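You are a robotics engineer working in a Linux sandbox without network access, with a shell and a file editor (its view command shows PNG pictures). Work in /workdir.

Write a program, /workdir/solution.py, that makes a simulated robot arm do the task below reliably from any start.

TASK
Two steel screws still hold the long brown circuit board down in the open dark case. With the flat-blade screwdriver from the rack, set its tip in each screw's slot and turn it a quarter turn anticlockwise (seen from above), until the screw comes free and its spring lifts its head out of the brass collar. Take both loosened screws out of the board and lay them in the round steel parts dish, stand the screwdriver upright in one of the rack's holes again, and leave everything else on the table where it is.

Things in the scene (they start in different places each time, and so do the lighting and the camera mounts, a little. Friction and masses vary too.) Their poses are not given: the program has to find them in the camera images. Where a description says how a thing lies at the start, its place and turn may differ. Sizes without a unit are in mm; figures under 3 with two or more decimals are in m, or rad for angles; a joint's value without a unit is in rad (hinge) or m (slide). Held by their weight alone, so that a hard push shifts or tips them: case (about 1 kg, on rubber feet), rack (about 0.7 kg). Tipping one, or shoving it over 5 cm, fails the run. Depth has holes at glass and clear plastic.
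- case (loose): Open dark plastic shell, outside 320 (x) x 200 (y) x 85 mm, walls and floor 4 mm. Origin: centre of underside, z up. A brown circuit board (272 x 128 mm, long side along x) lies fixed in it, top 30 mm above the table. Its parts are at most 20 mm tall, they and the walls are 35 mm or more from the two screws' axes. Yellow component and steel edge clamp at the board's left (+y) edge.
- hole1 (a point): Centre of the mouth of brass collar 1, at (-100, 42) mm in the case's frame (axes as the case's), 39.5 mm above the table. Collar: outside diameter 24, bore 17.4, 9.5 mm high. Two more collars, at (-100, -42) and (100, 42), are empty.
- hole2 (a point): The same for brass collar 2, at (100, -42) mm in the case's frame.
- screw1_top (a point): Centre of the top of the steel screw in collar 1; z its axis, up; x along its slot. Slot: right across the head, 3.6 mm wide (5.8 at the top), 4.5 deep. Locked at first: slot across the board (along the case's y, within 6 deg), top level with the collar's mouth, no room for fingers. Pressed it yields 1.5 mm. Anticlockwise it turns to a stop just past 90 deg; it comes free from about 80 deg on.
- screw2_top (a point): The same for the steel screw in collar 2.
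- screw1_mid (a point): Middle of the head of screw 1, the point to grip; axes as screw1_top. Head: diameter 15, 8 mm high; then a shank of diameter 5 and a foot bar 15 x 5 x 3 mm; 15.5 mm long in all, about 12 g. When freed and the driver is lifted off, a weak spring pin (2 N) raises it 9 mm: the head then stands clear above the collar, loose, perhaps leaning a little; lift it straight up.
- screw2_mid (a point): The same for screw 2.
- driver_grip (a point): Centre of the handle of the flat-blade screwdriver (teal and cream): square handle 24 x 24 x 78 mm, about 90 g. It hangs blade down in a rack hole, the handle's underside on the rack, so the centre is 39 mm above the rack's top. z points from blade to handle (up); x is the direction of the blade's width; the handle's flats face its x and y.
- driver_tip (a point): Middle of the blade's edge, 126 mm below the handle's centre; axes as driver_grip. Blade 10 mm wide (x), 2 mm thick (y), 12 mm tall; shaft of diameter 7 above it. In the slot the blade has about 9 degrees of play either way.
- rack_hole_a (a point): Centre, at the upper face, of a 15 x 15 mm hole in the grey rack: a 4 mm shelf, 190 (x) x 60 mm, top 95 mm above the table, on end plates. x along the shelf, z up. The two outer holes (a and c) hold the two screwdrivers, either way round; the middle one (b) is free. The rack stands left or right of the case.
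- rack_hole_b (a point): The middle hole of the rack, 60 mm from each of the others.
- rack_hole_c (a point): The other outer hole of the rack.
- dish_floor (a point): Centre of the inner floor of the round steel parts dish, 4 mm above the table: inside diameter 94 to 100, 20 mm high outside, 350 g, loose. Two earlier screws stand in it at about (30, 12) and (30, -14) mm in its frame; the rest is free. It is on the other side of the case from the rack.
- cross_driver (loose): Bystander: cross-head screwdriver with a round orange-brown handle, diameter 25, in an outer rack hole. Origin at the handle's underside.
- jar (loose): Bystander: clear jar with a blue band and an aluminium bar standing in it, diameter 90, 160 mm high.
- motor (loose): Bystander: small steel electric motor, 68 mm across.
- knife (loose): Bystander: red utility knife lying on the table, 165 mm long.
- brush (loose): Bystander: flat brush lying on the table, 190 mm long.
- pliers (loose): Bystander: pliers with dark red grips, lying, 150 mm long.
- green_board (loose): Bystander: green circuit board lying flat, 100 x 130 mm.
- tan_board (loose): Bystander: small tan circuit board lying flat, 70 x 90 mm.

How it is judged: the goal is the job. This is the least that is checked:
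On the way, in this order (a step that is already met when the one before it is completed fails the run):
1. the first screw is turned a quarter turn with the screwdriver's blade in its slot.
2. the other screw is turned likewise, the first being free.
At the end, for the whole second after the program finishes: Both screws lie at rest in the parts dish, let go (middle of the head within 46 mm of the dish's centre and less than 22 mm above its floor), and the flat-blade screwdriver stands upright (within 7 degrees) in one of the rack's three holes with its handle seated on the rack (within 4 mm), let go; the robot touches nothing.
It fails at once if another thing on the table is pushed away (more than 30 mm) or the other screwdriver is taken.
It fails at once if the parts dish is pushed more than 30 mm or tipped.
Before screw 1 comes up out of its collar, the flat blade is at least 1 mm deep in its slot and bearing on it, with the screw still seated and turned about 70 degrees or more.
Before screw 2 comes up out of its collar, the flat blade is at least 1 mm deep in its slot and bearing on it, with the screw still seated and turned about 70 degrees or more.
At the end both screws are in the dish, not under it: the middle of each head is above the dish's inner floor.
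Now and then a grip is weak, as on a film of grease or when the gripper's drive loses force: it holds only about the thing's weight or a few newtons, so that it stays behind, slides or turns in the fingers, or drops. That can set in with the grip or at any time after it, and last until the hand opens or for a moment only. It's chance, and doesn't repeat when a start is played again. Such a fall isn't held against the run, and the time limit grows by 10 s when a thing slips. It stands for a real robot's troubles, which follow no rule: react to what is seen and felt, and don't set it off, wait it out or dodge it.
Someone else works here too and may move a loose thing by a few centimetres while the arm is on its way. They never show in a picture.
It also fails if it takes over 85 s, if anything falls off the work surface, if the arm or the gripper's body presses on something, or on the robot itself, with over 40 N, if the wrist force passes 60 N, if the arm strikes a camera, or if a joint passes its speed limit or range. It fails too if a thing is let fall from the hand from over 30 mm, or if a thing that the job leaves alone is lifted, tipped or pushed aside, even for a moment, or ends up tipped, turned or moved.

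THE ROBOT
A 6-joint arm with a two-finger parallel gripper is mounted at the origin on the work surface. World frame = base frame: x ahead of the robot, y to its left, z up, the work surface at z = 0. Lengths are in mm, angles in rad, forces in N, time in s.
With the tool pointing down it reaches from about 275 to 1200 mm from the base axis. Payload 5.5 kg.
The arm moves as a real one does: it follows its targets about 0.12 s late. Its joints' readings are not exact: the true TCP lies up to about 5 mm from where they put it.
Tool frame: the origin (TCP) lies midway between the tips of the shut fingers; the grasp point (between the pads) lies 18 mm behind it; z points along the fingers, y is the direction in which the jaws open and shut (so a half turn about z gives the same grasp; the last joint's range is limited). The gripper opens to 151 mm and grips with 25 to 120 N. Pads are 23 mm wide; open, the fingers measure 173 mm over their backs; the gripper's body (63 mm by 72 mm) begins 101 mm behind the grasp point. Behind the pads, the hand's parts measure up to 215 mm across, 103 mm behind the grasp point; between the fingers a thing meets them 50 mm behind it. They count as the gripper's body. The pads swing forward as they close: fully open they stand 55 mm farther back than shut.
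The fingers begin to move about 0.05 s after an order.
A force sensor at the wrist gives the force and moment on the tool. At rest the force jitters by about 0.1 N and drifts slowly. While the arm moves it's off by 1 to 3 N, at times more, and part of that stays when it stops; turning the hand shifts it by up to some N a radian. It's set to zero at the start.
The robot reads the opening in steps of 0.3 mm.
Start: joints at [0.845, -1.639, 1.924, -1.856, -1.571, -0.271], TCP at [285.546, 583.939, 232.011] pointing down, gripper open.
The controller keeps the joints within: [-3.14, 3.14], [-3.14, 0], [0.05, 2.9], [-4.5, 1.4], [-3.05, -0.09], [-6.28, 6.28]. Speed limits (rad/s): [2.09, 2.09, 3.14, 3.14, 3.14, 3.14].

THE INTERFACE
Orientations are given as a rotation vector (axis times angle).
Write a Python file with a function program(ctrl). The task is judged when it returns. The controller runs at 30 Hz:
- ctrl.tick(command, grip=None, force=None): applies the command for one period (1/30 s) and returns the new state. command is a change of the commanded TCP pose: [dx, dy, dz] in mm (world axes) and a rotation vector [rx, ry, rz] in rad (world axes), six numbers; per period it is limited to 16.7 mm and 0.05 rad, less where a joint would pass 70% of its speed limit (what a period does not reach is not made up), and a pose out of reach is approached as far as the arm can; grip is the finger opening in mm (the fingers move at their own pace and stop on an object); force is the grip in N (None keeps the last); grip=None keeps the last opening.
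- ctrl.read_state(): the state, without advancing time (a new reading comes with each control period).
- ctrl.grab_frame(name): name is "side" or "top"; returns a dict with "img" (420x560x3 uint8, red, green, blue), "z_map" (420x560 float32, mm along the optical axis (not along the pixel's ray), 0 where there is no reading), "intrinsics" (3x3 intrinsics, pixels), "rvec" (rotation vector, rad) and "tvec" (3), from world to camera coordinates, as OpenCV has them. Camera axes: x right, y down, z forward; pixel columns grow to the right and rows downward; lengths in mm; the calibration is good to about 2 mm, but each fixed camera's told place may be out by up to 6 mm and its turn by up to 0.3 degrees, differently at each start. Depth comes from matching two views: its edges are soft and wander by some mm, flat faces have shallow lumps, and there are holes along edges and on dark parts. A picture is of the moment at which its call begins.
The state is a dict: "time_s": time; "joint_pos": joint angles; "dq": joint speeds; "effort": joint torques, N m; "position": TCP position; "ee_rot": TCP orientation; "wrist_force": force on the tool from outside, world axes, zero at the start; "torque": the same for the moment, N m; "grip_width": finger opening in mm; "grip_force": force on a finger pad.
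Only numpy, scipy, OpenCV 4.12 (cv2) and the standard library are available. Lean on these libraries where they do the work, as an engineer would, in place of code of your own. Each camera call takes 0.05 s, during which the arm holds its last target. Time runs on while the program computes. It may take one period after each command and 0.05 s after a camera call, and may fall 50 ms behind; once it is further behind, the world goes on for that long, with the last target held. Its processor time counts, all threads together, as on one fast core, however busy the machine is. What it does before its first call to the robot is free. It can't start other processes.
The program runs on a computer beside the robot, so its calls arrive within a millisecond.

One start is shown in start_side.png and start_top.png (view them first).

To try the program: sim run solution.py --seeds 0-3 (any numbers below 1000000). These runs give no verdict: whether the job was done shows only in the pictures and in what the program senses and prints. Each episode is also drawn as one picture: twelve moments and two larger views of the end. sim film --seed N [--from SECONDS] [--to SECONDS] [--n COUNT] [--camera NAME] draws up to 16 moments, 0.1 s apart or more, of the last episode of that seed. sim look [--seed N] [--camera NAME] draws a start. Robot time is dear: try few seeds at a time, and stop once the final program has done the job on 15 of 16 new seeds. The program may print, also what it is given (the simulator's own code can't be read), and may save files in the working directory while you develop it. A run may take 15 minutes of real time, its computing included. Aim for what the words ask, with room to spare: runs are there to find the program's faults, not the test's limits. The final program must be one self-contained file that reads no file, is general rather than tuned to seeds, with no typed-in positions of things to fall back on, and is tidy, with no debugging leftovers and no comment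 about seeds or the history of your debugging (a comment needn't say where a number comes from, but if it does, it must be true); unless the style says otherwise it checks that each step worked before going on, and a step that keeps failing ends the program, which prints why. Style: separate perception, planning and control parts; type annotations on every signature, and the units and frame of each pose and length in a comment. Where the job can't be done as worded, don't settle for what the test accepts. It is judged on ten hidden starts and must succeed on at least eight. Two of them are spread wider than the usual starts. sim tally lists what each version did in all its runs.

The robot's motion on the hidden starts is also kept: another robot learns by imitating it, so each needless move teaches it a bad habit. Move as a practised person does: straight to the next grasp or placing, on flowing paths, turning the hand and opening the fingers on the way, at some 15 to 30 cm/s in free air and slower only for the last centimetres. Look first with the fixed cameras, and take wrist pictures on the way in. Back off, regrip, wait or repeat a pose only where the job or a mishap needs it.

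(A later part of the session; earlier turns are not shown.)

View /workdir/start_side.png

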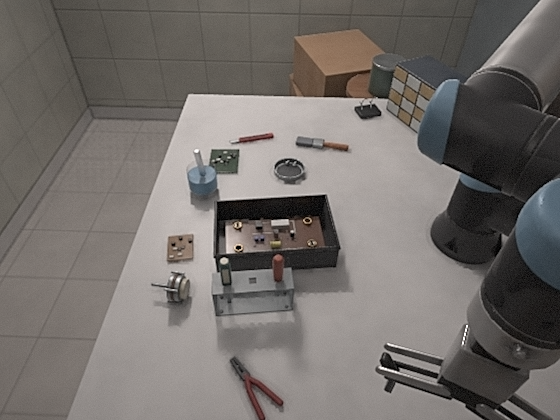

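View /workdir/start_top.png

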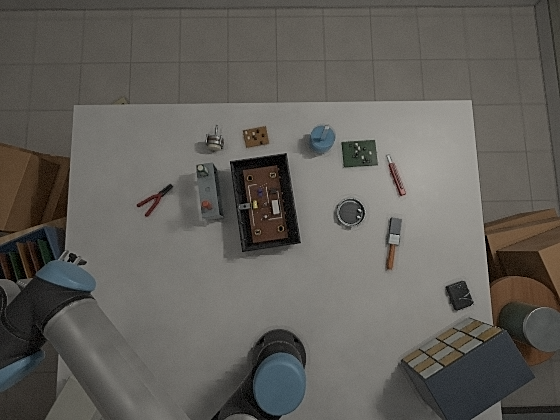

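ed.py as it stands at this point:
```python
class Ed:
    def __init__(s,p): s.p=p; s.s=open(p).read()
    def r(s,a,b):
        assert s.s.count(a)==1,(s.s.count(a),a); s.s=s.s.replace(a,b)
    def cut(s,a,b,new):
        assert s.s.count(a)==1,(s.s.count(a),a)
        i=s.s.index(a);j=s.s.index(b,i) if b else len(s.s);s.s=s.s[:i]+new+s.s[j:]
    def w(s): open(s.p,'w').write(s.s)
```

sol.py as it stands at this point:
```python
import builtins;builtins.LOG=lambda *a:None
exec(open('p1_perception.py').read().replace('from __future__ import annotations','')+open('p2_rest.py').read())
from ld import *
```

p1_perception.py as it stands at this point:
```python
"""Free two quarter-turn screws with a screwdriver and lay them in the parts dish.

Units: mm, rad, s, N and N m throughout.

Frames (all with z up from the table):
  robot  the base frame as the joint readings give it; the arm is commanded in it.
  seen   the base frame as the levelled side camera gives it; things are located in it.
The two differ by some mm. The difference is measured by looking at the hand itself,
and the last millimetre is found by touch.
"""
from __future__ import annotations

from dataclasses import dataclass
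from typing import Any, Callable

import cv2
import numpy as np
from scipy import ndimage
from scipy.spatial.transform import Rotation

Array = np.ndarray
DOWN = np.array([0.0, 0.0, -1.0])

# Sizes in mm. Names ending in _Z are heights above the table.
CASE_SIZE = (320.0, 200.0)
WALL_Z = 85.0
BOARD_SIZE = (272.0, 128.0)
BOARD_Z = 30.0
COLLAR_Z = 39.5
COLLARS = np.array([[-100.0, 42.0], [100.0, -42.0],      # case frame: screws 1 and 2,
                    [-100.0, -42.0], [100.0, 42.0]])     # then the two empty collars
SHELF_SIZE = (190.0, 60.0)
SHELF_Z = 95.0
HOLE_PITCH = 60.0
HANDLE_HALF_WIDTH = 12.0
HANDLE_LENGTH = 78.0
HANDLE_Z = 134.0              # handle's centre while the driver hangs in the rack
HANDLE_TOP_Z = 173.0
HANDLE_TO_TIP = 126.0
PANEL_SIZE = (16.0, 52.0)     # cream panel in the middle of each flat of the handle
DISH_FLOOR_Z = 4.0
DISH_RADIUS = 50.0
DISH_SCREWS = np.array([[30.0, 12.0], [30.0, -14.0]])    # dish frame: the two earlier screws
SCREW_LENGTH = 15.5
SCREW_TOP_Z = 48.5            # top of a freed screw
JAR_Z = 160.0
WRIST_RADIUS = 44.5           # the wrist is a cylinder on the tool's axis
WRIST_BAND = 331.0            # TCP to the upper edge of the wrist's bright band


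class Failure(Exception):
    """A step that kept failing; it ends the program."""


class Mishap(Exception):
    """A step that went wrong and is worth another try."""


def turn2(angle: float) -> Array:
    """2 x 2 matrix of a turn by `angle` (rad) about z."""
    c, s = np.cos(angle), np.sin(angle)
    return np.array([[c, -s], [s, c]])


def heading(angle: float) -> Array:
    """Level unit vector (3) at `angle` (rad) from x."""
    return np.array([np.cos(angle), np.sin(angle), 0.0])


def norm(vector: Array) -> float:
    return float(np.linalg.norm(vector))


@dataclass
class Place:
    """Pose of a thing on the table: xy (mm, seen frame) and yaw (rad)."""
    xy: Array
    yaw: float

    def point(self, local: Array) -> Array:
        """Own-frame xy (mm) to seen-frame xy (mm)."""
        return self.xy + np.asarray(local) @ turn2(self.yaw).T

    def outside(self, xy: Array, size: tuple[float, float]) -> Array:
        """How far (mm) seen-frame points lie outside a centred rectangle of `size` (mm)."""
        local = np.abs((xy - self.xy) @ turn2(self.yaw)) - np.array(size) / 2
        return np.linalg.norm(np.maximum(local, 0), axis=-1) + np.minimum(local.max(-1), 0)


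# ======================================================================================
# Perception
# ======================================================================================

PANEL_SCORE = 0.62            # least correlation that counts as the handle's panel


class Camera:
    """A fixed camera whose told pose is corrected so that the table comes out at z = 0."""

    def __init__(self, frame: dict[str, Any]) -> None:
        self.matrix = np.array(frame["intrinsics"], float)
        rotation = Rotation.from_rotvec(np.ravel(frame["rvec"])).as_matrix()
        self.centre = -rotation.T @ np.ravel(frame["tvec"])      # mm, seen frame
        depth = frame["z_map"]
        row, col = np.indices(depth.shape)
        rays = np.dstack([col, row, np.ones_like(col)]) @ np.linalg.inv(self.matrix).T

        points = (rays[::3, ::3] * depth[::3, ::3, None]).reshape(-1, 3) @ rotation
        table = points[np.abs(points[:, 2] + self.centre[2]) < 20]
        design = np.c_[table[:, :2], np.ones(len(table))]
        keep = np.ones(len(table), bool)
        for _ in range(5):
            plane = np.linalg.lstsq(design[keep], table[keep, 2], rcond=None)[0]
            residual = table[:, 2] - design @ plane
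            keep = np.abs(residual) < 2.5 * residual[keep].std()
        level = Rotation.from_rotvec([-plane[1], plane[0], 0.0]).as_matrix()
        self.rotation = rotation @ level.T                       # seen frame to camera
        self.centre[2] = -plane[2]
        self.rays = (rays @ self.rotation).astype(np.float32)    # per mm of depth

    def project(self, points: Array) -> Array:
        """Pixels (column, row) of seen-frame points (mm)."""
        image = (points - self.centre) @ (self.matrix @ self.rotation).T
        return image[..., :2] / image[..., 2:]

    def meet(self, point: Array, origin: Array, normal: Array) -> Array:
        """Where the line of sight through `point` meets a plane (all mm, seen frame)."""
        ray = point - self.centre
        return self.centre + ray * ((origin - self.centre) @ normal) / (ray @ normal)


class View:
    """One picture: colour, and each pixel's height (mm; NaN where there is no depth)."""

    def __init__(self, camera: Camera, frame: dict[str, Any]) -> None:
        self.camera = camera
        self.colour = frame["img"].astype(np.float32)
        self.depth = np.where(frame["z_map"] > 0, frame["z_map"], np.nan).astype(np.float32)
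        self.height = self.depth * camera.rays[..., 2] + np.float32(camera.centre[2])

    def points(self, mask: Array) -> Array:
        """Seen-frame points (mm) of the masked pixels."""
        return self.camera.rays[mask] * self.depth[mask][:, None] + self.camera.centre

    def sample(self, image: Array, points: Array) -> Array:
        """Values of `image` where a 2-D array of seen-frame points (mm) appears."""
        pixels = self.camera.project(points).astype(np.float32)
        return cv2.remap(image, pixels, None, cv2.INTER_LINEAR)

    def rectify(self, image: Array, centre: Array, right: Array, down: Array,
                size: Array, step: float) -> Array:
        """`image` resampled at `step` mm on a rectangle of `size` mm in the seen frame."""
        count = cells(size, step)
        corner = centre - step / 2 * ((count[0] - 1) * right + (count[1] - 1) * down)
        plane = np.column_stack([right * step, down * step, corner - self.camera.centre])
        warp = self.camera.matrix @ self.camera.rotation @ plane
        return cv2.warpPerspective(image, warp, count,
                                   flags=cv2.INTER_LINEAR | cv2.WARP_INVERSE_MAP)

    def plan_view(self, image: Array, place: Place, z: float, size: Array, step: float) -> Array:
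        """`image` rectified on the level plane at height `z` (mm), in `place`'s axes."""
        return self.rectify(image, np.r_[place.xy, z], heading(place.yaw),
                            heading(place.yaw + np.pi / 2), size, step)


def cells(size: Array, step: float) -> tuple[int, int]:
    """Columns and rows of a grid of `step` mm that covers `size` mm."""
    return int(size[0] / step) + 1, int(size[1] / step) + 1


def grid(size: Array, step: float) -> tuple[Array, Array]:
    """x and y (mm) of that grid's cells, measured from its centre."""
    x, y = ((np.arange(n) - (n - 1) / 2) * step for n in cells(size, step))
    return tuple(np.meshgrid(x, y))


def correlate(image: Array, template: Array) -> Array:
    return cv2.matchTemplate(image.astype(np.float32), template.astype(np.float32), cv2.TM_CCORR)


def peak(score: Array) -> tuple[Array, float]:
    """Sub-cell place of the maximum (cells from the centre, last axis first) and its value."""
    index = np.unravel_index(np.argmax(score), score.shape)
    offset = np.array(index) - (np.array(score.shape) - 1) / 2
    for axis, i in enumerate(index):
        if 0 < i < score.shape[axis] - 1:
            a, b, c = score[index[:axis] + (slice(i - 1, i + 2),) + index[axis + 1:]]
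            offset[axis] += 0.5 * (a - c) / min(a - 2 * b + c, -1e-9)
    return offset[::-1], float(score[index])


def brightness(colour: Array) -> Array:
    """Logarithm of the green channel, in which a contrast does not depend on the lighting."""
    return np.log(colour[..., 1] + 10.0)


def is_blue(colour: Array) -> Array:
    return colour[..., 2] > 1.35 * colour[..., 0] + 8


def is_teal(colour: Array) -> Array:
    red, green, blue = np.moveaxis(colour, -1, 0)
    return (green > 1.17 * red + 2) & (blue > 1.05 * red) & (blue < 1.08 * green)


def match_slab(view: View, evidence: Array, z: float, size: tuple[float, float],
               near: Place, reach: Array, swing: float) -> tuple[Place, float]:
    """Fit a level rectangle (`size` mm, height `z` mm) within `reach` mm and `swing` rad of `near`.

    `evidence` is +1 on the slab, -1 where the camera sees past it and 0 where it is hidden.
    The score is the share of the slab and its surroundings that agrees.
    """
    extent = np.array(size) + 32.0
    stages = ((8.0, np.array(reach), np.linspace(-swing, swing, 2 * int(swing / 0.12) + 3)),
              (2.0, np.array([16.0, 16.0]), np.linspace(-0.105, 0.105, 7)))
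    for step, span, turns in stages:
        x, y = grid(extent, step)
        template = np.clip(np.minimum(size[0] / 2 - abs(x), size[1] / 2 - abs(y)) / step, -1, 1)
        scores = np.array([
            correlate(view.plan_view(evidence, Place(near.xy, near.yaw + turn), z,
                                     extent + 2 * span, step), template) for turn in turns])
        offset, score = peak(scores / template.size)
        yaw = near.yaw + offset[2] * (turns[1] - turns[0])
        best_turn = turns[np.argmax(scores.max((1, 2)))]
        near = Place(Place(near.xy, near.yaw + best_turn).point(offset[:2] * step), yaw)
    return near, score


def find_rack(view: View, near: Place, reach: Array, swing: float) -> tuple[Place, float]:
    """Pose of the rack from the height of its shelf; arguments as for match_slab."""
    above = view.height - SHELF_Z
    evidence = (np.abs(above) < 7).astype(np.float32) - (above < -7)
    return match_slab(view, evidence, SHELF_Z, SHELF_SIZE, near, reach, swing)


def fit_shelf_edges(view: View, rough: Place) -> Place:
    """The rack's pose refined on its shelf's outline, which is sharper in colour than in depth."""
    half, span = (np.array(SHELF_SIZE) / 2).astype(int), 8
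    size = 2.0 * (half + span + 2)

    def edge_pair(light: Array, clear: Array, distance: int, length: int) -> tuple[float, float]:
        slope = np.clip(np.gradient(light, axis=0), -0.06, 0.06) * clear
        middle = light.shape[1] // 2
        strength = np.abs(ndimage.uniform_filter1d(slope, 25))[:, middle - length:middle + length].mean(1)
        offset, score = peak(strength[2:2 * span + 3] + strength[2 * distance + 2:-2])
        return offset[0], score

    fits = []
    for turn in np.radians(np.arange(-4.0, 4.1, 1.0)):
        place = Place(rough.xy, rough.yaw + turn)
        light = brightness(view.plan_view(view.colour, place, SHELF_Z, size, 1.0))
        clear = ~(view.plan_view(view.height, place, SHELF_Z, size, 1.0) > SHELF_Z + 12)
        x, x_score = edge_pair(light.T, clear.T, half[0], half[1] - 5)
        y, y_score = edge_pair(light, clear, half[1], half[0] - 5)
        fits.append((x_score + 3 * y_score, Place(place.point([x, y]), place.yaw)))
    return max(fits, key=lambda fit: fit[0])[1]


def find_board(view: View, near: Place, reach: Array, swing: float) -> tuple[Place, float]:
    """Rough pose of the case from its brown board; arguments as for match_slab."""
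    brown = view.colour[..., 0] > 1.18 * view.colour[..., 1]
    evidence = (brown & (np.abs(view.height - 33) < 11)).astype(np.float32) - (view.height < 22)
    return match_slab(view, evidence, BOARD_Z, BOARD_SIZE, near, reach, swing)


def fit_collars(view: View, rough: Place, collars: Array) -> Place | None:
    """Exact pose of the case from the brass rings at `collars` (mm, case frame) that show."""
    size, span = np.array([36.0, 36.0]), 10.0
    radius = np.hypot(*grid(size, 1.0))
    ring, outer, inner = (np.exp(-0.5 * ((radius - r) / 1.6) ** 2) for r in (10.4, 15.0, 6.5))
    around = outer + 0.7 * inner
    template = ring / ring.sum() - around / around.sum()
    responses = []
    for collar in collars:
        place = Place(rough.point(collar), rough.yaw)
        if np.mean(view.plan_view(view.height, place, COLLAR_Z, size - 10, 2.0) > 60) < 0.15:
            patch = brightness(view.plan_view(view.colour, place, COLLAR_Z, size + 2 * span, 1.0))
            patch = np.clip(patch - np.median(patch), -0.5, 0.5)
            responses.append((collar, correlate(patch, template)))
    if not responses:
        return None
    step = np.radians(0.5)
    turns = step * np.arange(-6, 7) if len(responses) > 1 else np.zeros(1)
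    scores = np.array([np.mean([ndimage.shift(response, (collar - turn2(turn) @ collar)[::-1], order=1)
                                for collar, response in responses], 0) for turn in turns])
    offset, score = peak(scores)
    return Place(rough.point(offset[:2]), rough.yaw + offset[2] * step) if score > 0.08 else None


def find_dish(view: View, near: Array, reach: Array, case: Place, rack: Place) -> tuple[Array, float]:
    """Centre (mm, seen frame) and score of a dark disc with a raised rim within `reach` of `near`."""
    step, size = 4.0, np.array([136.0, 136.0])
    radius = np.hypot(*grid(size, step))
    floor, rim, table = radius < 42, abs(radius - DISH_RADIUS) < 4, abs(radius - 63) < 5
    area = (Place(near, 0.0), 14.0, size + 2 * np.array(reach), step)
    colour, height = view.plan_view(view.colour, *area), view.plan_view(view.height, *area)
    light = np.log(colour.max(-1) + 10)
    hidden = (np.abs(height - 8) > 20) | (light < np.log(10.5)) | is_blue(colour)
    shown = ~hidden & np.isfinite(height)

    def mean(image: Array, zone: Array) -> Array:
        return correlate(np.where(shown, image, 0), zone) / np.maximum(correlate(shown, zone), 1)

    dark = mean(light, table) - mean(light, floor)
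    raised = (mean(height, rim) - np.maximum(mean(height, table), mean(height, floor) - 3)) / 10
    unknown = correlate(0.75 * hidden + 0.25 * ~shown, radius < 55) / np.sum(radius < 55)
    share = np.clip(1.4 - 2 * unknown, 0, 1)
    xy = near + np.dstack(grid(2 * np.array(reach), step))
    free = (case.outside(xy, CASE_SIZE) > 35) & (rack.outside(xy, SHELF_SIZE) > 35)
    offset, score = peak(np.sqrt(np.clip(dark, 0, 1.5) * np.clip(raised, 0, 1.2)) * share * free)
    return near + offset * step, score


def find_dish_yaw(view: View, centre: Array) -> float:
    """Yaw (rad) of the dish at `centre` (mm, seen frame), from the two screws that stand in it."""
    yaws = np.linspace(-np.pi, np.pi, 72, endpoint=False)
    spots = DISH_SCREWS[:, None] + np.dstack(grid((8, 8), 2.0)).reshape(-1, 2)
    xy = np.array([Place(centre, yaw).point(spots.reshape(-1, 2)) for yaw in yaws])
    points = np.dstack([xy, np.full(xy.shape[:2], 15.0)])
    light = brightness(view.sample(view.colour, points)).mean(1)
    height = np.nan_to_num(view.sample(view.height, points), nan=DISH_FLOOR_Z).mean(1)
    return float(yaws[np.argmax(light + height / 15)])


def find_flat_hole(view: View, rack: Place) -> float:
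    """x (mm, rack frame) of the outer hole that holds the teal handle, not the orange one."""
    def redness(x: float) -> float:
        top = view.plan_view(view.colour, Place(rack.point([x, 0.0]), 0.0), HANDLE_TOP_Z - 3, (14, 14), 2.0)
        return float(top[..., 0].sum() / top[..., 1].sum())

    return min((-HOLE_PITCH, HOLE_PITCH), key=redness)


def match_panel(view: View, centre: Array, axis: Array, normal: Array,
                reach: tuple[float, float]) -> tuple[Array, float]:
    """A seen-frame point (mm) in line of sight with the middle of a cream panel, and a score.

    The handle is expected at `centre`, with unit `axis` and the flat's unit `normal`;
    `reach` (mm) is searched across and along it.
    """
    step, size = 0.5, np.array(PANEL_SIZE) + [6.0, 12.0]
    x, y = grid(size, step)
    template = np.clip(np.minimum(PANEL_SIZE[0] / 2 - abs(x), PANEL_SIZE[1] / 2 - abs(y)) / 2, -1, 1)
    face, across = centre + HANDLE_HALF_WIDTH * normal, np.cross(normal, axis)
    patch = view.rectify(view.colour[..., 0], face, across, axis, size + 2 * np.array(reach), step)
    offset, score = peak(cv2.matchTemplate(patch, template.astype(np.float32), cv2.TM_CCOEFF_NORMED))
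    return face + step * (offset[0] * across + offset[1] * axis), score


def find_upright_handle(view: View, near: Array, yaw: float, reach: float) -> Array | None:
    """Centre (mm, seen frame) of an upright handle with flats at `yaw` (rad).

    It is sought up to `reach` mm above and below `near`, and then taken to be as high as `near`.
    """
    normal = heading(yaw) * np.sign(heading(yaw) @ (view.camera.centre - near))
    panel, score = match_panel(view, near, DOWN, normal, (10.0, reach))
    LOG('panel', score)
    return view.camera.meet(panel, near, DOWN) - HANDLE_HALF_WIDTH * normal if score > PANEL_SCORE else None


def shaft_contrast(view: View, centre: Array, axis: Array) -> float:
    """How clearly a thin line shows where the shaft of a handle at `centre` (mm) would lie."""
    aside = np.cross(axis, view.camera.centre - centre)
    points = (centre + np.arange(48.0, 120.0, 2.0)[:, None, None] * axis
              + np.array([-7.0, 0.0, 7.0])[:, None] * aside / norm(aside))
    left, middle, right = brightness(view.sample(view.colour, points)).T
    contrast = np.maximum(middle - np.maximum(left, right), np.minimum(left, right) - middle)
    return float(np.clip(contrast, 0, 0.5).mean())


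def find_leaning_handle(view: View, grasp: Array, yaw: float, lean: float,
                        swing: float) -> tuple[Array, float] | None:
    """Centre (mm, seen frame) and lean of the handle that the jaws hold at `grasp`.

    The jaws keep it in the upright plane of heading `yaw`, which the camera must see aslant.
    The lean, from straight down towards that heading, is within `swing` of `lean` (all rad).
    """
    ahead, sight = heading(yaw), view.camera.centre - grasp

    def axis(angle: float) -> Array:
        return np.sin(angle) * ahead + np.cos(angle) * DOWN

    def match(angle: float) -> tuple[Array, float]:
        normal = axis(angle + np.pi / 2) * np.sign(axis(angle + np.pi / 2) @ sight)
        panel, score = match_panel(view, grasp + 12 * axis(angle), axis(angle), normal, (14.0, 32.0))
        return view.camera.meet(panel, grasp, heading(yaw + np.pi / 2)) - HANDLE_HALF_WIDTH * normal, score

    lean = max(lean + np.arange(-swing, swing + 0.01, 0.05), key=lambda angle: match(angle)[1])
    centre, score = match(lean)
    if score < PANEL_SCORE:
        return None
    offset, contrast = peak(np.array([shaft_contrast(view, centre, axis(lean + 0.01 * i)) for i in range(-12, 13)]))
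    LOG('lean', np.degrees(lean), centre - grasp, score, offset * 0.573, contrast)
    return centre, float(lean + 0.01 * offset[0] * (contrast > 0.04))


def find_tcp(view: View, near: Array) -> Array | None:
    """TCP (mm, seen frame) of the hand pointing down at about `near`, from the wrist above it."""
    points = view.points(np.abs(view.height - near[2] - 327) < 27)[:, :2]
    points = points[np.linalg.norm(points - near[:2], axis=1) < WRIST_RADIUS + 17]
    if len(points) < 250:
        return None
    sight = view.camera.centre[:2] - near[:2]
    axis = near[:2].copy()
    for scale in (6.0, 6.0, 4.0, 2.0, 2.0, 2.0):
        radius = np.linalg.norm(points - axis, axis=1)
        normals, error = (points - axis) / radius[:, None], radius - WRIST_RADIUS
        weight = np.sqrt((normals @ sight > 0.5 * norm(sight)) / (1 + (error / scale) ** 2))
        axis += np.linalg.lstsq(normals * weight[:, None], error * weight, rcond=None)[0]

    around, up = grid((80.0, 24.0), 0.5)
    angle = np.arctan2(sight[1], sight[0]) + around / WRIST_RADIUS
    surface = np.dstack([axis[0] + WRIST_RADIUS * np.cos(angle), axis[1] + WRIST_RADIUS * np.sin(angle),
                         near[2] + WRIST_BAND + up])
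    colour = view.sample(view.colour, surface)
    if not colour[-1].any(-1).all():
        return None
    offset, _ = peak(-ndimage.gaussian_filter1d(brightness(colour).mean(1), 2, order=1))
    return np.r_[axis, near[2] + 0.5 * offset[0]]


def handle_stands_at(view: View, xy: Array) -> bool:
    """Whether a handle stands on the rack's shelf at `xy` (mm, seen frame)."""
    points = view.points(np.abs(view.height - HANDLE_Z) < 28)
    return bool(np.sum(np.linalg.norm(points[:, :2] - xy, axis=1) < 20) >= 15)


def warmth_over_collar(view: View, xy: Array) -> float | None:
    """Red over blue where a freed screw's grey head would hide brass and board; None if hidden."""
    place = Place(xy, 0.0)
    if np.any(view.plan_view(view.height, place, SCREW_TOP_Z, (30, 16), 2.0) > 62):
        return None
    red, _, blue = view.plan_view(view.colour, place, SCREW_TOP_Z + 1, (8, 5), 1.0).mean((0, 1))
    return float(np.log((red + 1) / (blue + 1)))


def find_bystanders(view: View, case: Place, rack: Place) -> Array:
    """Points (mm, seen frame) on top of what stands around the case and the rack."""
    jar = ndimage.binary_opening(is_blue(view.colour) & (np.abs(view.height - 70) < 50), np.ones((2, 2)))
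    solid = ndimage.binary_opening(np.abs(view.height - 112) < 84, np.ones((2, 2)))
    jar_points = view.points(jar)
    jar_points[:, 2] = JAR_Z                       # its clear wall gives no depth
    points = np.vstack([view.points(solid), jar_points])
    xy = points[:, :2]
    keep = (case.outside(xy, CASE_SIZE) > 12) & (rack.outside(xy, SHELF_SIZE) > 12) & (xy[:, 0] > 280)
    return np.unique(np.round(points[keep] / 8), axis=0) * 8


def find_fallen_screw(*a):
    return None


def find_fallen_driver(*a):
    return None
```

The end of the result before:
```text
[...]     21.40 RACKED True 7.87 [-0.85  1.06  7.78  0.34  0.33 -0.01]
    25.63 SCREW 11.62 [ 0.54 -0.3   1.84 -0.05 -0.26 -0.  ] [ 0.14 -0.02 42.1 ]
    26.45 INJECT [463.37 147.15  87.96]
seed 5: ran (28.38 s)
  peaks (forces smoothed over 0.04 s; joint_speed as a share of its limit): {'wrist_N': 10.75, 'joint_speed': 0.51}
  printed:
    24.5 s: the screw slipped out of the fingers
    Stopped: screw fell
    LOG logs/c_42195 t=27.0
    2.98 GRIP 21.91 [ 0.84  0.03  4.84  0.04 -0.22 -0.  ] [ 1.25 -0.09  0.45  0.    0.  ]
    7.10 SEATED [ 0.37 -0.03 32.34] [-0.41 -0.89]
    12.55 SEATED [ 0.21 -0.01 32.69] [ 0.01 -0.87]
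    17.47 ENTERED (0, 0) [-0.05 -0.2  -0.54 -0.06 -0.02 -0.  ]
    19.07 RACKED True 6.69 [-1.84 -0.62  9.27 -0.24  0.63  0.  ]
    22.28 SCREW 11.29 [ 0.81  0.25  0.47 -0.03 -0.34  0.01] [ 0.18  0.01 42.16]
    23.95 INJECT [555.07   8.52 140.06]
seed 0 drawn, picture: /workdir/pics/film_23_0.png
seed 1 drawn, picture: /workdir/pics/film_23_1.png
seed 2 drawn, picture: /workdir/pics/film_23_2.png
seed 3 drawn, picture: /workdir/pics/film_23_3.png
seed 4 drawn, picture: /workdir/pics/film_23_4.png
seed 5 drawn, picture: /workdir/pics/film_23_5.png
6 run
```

```bash
cd /workdir; ls logs | grep c_41388; sim film --seed 2 --from 10 --to 15.4 --n 12; cat > a15.py <<'E'
from sol import *
R=[]
for nm in ('c_48351','c_50281','c_64705','c_42195'):
  S,F=load(nm);sc=Scene(F[0][2],F[1][2]);v=sc.view('top',F[-2][2]);w=sc.view('side',F[-1][2])
  pl=Place(sc.case.xy+[-30,{'c_48351':170,'c_50281':-190,'c_64705':0,'c_42195':-140}[nm]],np.pi/2)
  g=lambda v,im:v.plan_view(im,pl,20,(440,440),.96)
  d=np.nan_to_num(v.height-sc.first_top.height,nan=-10)
  R.append(np.vstack([g(v,v.colour)*1.3,np.dstack([g(v,d)*7+70]*3),g(w,w.colour)*1.2]))
cv2.imwrite('pics/a.png',np.hstack(R)[...,::-1].clip(0,255).astype(np.uint8))
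E
python3 a15.py
```

View /workdir/pics/a.png

View /workdir/pics/film_23_2.png

```text
picture: /workdir/pics/part_1_2.png
```

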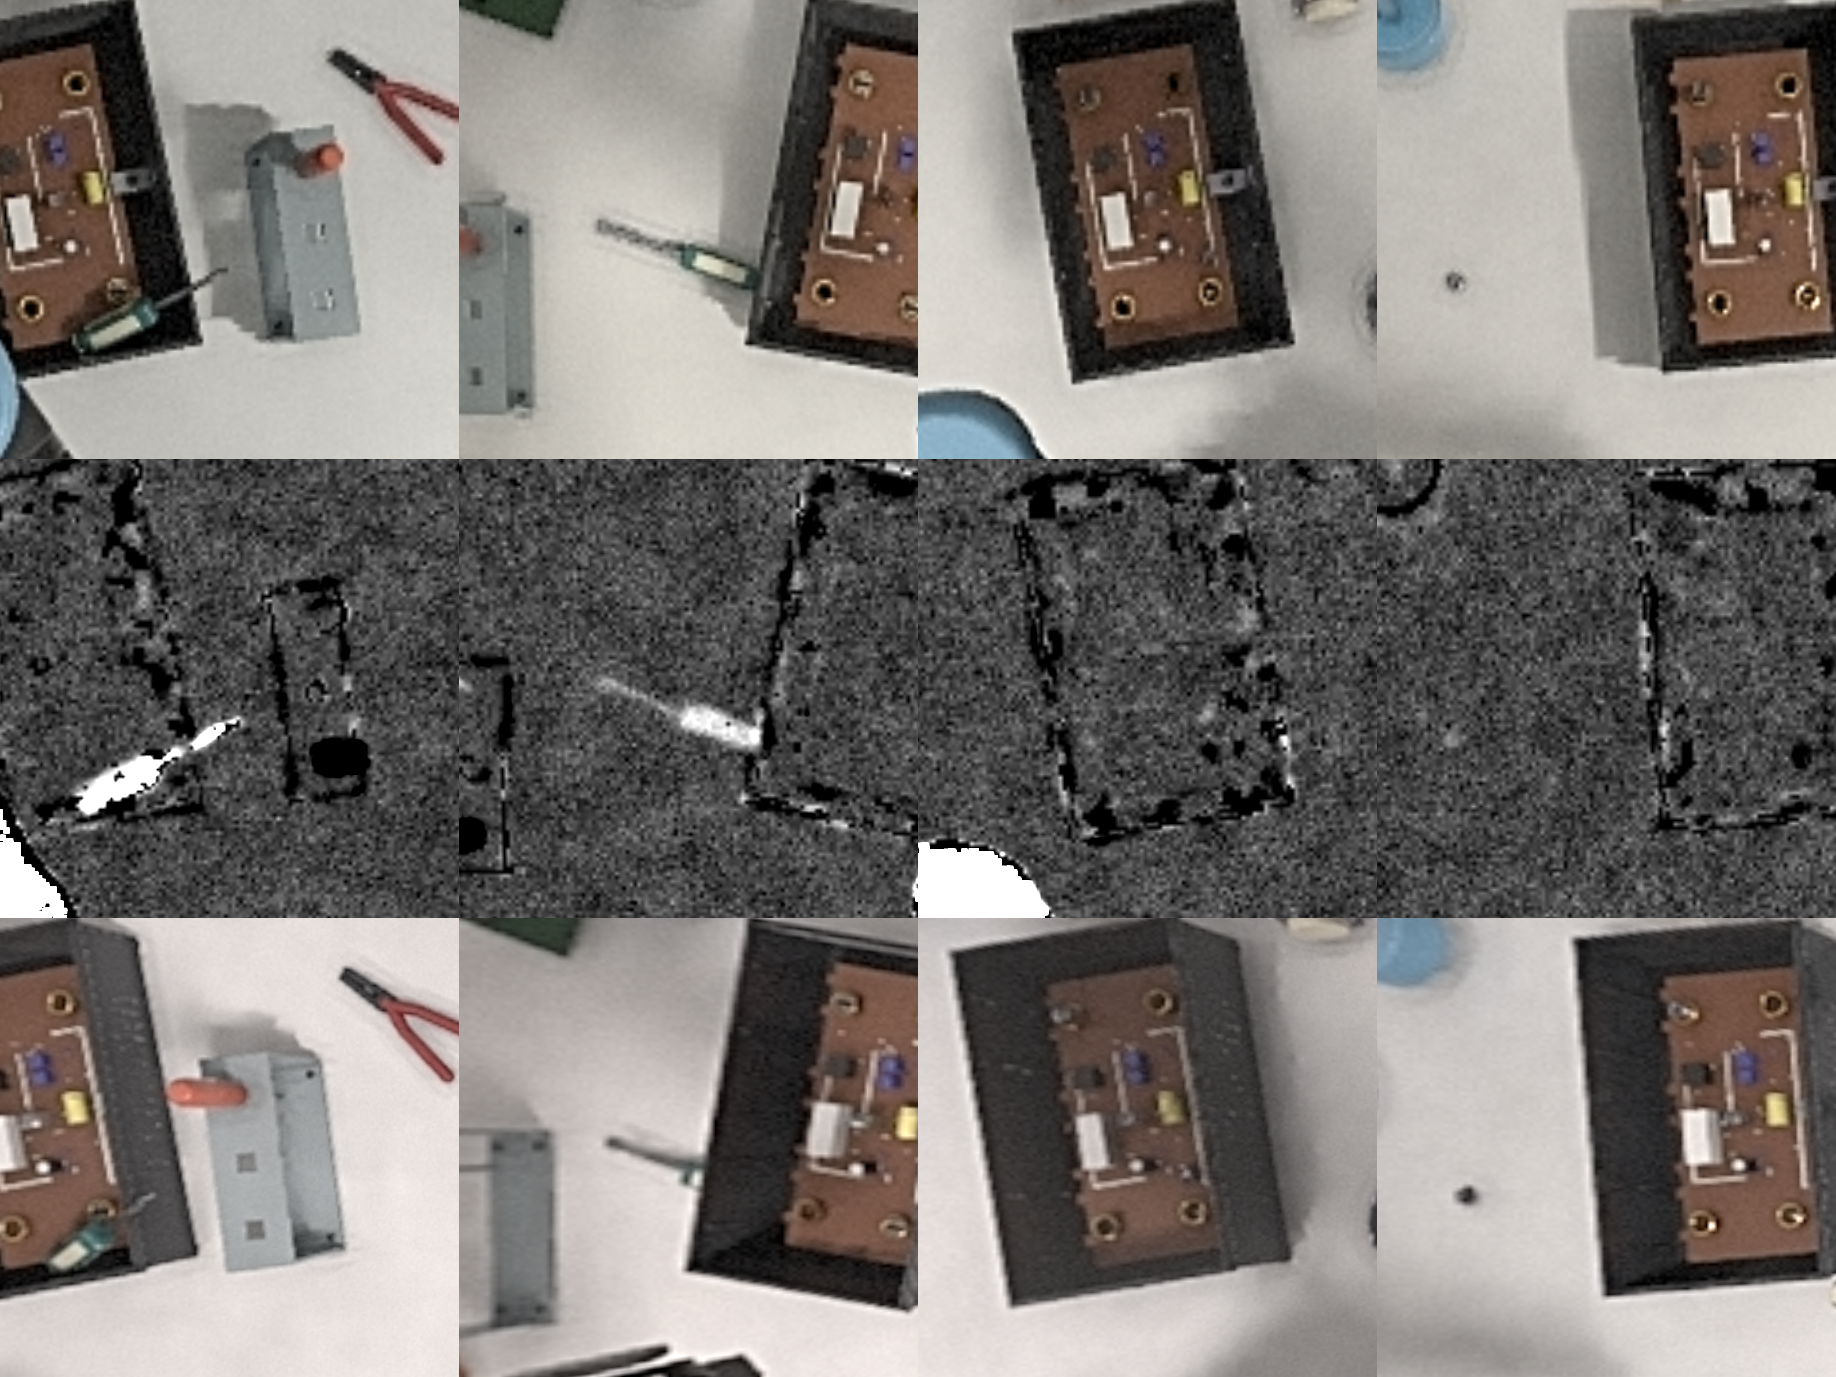

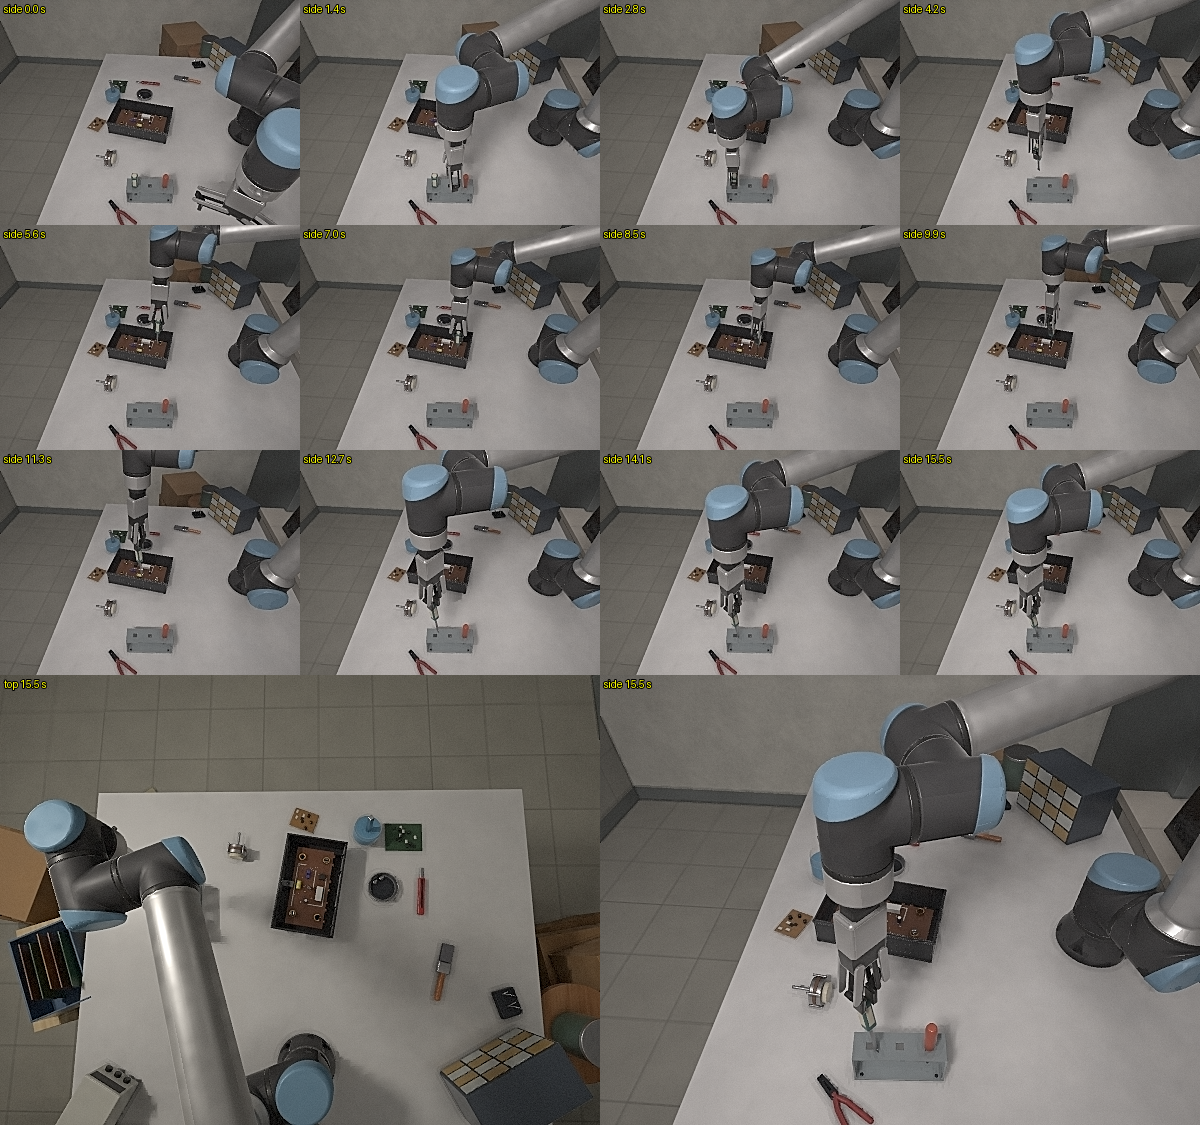

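```bash
cd /workdir; python3 - <<'E'
from ed import *
e=Ed('p1_perception.py')
e.r('''    patch = view.rectify(view.colour[..., 0], face, across, axis, size + 2 * np.array(reach), step)
    offset, score = peak(cv2.matchTemplate(patch, template.astype(np.float32), cv2.TM_CCOEFF_NORMED))
''','''    red, green, _ = cv2.split(view.rectify(view.colour, face, across, axis, size + 2 * np.array(reach), step))
    ends = abs(y) > PANEL_SIZE[1] / 2 + 2
    teal_ends = np.clip(correlate(np.log((green + 5) / (red + 5)), ends / ends.sum()) / 0.04, 0, 1)
    offset, score = peak(cv2.matchTemplate(red, template.astype(np.float32), cv2.TM_CCOEFF_NORMED) * teal_ends)
''')
e.r('''def match_panel(view: View, centre: Array, axis: Array, normal: Array,
                reach: tuple[float, float]) -> tuple[Array, float]:''','''def match_panel(view: View, centre: Array, axis: Array, normal: Array,
                reach: tuple[float, float], step: float = 0.5) -> tuple[Array, float]:''')
e.r('''is searched across and along it.
    """
    step, size = 0.5, np.array(PANEL_SIZE) + [6.0, 12.0]''','''is searched across and along it, in steps of `step` mm.
    """
    size = np.array(PANEL_SIZE) + [6.0, 12.0]''')
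e.r('''def find_leaning_handle(view: View, grasp: Array,''','''def find_leaning_handle(view: View, near: Array,''')
e.r("lean of the handle that the jaws hold at `grasp`.","lean of the held handle, last known to be at `near`.")
e.r("heading(yaw), view.camera.centre - grasp\n","heading(yaw), view.camera.centre - near\n")
e.r('''match_panel(view, grasp + 12 * axis(angle), axis(angle), normal, (14.0, 32.0))
        return view.camera.meet(panel, grasp,''','''match_panel(view, near + 20 * axis(angle), axis(angle), normal, (28.0, 60.0), 1.0)
        return view.camera.meet(panel, near,''')
e.r("centre - grasp, score, offset","centre - near, score, offset")
e.cut('def find_fallen_screw',None,'''def find_new_bump(now: View, before: View, area: Place, area_before: Place, z: float,
                  size: Array, weight: Callable[[Array], Array]) -> tuple[Array, float]:
    """xy (mm, seen frame) and score of the screw-sized thing that best stands out as new.

    The `size` mm rectangle at height `z` mm round `area` is compared with that round `area_before`
    in the earlier view; `weight` gives the prior (0 to 1) of seen-frame xy.
    """
    step = 2.0
    pair = ((now, area), (before, area_before))
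    colours = [np.log(view.plan_view(view.colour, place, z, size, step) + 10) for view, place in pair]
    heights = [view.plan_view(view.height, place, z, size, step) for view, place in pair]

    def spot(change: Array) -> Array:
        return cv2.GaussianBlur(change, (0, 0), 2.0) - cv2.GaussianBlur(change, (0, 0), 7.0)

    change = colours[0] - colours[1]
    contrast = spot(np.abs(change - cv2.GaussianBlur(change, (0, 0), 7.0)).max(-1))
    rise = spot(np.clip(np.nan_to_num(heights[0] - heights[1]), -3, 12))
    level = ndimage.minimum_filter(~(np.fmax(*heights) > z + 24), 7)
    prior = weight(area.point(np.dstack(grid(size, step))))
    offset, score = peak(np.sqrt(np.clip(contrast / 0.1, 0, 1.5) * np.clip(rise / 3, 0, 1.5)) * level * prior)
    return area.point(offset * step), score


def find_fallen_driver(now: View, before: View) -> tuple[Array, Array] | None:
    """Centre (mm, seen frame) of a lying screwdriver's handle, and the unit direction to its tip."""
    rise = np.nan_to_num(now.height) - np.nan_to_num(before.height)
    teal = is_teal(now.colour) & (rise > 6) & (np.abs(now.height - 70) < 62)
    crowd = cv2.GaussianBlur(teal.astype(np.float32), (0, 0), 6.0)
    row, col = np.unravel_index(np.argmax(crowd), crowd.shape)
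    rows, cols = np.indices(crowd.shape)
    points = now.points(teal & (np.hypot(rows - row, cols - col) < 26))
    if len(points) < 6:
        return None
    centre = points.mean(0) + HANDLE_HALF_WIDTH / 2 * DOWN

    def match(centre: Array, yaw: float, slope: float) -> tuple[float, float, Array, Array]:
        axis = np.cos(slope) * heading(yaw) - np.sin(slope) * DOWN
        normal = np.cross(axis, heading(yaw + np.pi / 2))
        panel, score = match_panel(now, centre, axis, normal, (16.0, 40.0), 1.0)
        return score, yaw, panel, axis

    yaws, slope, along = np.radians(np.arange(0, 180, 6)), 0.0, np.linspace(-22, 22, 23)
    for _ in range(2):
        score, yaw, panel, axis = max((match(centre, yaw, slope) for yaw in yaws), key=lambda fit: fit[0])
        line = panel + along[:, None] * axis
        heights = now.sample(now.height, line[None])[0]
        known = np.isfinite(heights)
        if known.sum() < 8:
            return None
        top = np.array([now.camera.meet(point, -z * DOWN, DOWN) for point, z in zip(line[known], heights[known])])
        slope = float(np.arctan(np.polyfit(top @ heading(yaw), top[:, 2], 1)[0]))
        axis = np.cos(slope) * heading(yaw) - np.sin(slope) * DOWN
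        centre = top.mean(0) - HANDLE_HALF_WIDTH * np.cross(axis, heading(yaw + np.pi / 2))
        yaws = yaw + np.radians(np.arange(-6, 7, 2))

    def shaft(direction: Array) -> float:
        line = centre + np.arange(50.0, 120.0, 2.0)[:, None] * direction
        return np.clip(now.sample(rise, line[None]), 0, 10).mean() / 10 + shaft_contrast(now, centre, direction)

    LOG('FALLEN', score, centre, axis, shaft(axis), shaft(-axis))
    return (centre, max((axis, -axis), key=shaft)) if score > 0.4 else None


''')
e.w()
E
cat > a16.py <<'E'
from sol import *
import time
builtins.LOG=lambda *a:print(*a) if a[0]=='FALLEN' else None
for nm in ('c_48351','c_50281','c_64705','c_42195'):
  S,F=load(nm);sc=Scene(F[0][2],F[1][2]);v=sc.view('top',F[-2][2]);w=sc.view('side',F[-1][2]);w0=sc.view('side',F[1][2])
  t=time.time();print(nm,sc.case,find_fallen_driver(v,sc.first_top),time.time()-t)
  for a,b in ((v,sc.first_top),(w,w0)):
    t=time.time()
    P=Place(sc.case.xy,0.)
    print(find_new_bump(a,b,sc.case,sc.case,35,np.array([312,192.]),lambda xy:np.min([np.linalg.norm(xy-sc.screw(i),axis=-1) for i in (0,1)],0)>19),
     find_new_bump(a,b,P,P,7,np.array([560,700.]),lambda xy:sc.case.outside(xy,CASE_SIZE)>0),time.time()-t)
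E
OMP_NUM_THREADS=1 python3 a16.py; python3 a9.py 2>&1 | tail -1
```

```text
FALLEN 0.9209586381912231 [374.4  149.42  54.94] [0.4  0.83 0.39] 0.43779045 0.4555416
c_48351 Place(xy=array([500.72,  91.24]), yaw=np.float64(-0.19125139569617775)) (array([374.4 , 149.42,  54.94]), array([-0.4 , -0.83, -0.39])) 0.04793739318847656
(array([373.35, 115.23]), 1.2609270811080933) (array([ 501.68, -177.2 ]), 0.696050226688385) 0.04174089431762695
(array([454.66,  38.15]), 1.1313899755477905) (array([ 536.52, -170.93]), 1.083431601524353) 0.040863990783691406
FALLEN 0.8779959082603455 [ 460.29 -120.54   12.97] [-0.34  0.94  0.09] 0.21430616 1.1263787
c_50281 Place(xy=array([527.87,  38.45]), yaw=np.float64(0.18128411751002366)) (array([ 460.29, -120.54,   12.97]), array([ 0.34, -0.94, -0.09])) 0.04354596138000488
(array([382.65, -34.53]), 1.2654662132263184) (array([ 502.87, -236.55]), 1.5) 0.03628063201904297
(array([504.65, -28.16]), 1.3028337955474854) (array([ 480.87, -170.55]), 1.5) 0.03599047660827637
FALLEN 0.5228286385536194 [352.86 828.58  15.48] [ 0.86  0.46 -0.22] 0.17553079 0.08811168
c_64705 Place(xy=array([557.84,  88.54]), yaw=np.float64(-0.166594919032031)) (array([352.86, 828.58,  15.48]), array([ 0.86,  0.46, -0.22])) 0.039542198181152344
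(array([703.64,  14.81]), 1.5) (array([491.66, 346.71]), 0.6650308966636658) 0.03588700294494629
(array([502.09, 136.88]), 1.5) (array([277.84, 427.36]), 0.6962242722511292) 0.03500843048095703
FALLEN 0.4975943863391876 [317.66 809.73  20.93] [ 0.93  0.37 -0.01] 0.2592406 0.06791435
c_42195 Place(xy=array([603.47, 125.01]), yaw=np.float64(-0.08272455835174246)) (array([317.66, 809.73,  20.93]), array([ 0.93,  0.37, -0.01])) 0.039887189865112305
(array([582.22,  58.92]), 1.2502765655517578) (array([ 524.47, -167.99]), 1.5) 0.03609013557434082
(array([706.84,  55.81]), 0.9259375333786011) (array([ 529.2, -168.2]), 1.2602638006210327) 0.03553915023803711
NameError: name 'find_handle' is not defined
```

```bash
cd /workdir; cat > a17.py <<'E'
from sol import *
R=[]
for nm in ('c_64705','c_42195'):
  S,F=load(nm);sc=Scene(F[0][2],F[1][2]);v=sc.view('top',F[-2][2]);w=sc.view('side',F[-1][2]);w0=sc.view('side',F[1][2])
  for a,b in ((v,sc.first_top),(w,w0)):
    g=lambda v,im:v.plan_view(im,sc.case,35,(340,230),2.)
    c=[np.log(g(x,x.colour)+30) for x in (a,b)];h=[g(x,x.height) for x in (a,b)]
    spot=lambda ch:cv2.GaussianBlur(ch,(0,0),2.0)-cv2.GaussianBlur(ch,(0,0),7.0)
    ch=c[0]-c[1];con=spot(np.abs(ch-cv2.GaussianBlur(ch,(0,0),7.0)).max(-1));rise=spot(np.clip(np.nan_to_num(h[0]-h[1]),-3,12))
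    G=lambda x:np.dstack([x]*3)
    R.append(np.hstack([g(a,a.colour)*1.4,G(con*1500),G(rise*50),G(np.nan_to_num(h[0])*3)]))
cv2.imwrite('pics/a.png',cv2.resize(np.vstack(R)[...,::-1].clip(0,255).astype(np.uint8),None,fx=2.8,fy=2.8))
E
python3 a17.py
```

View /workdir/pics/a.png

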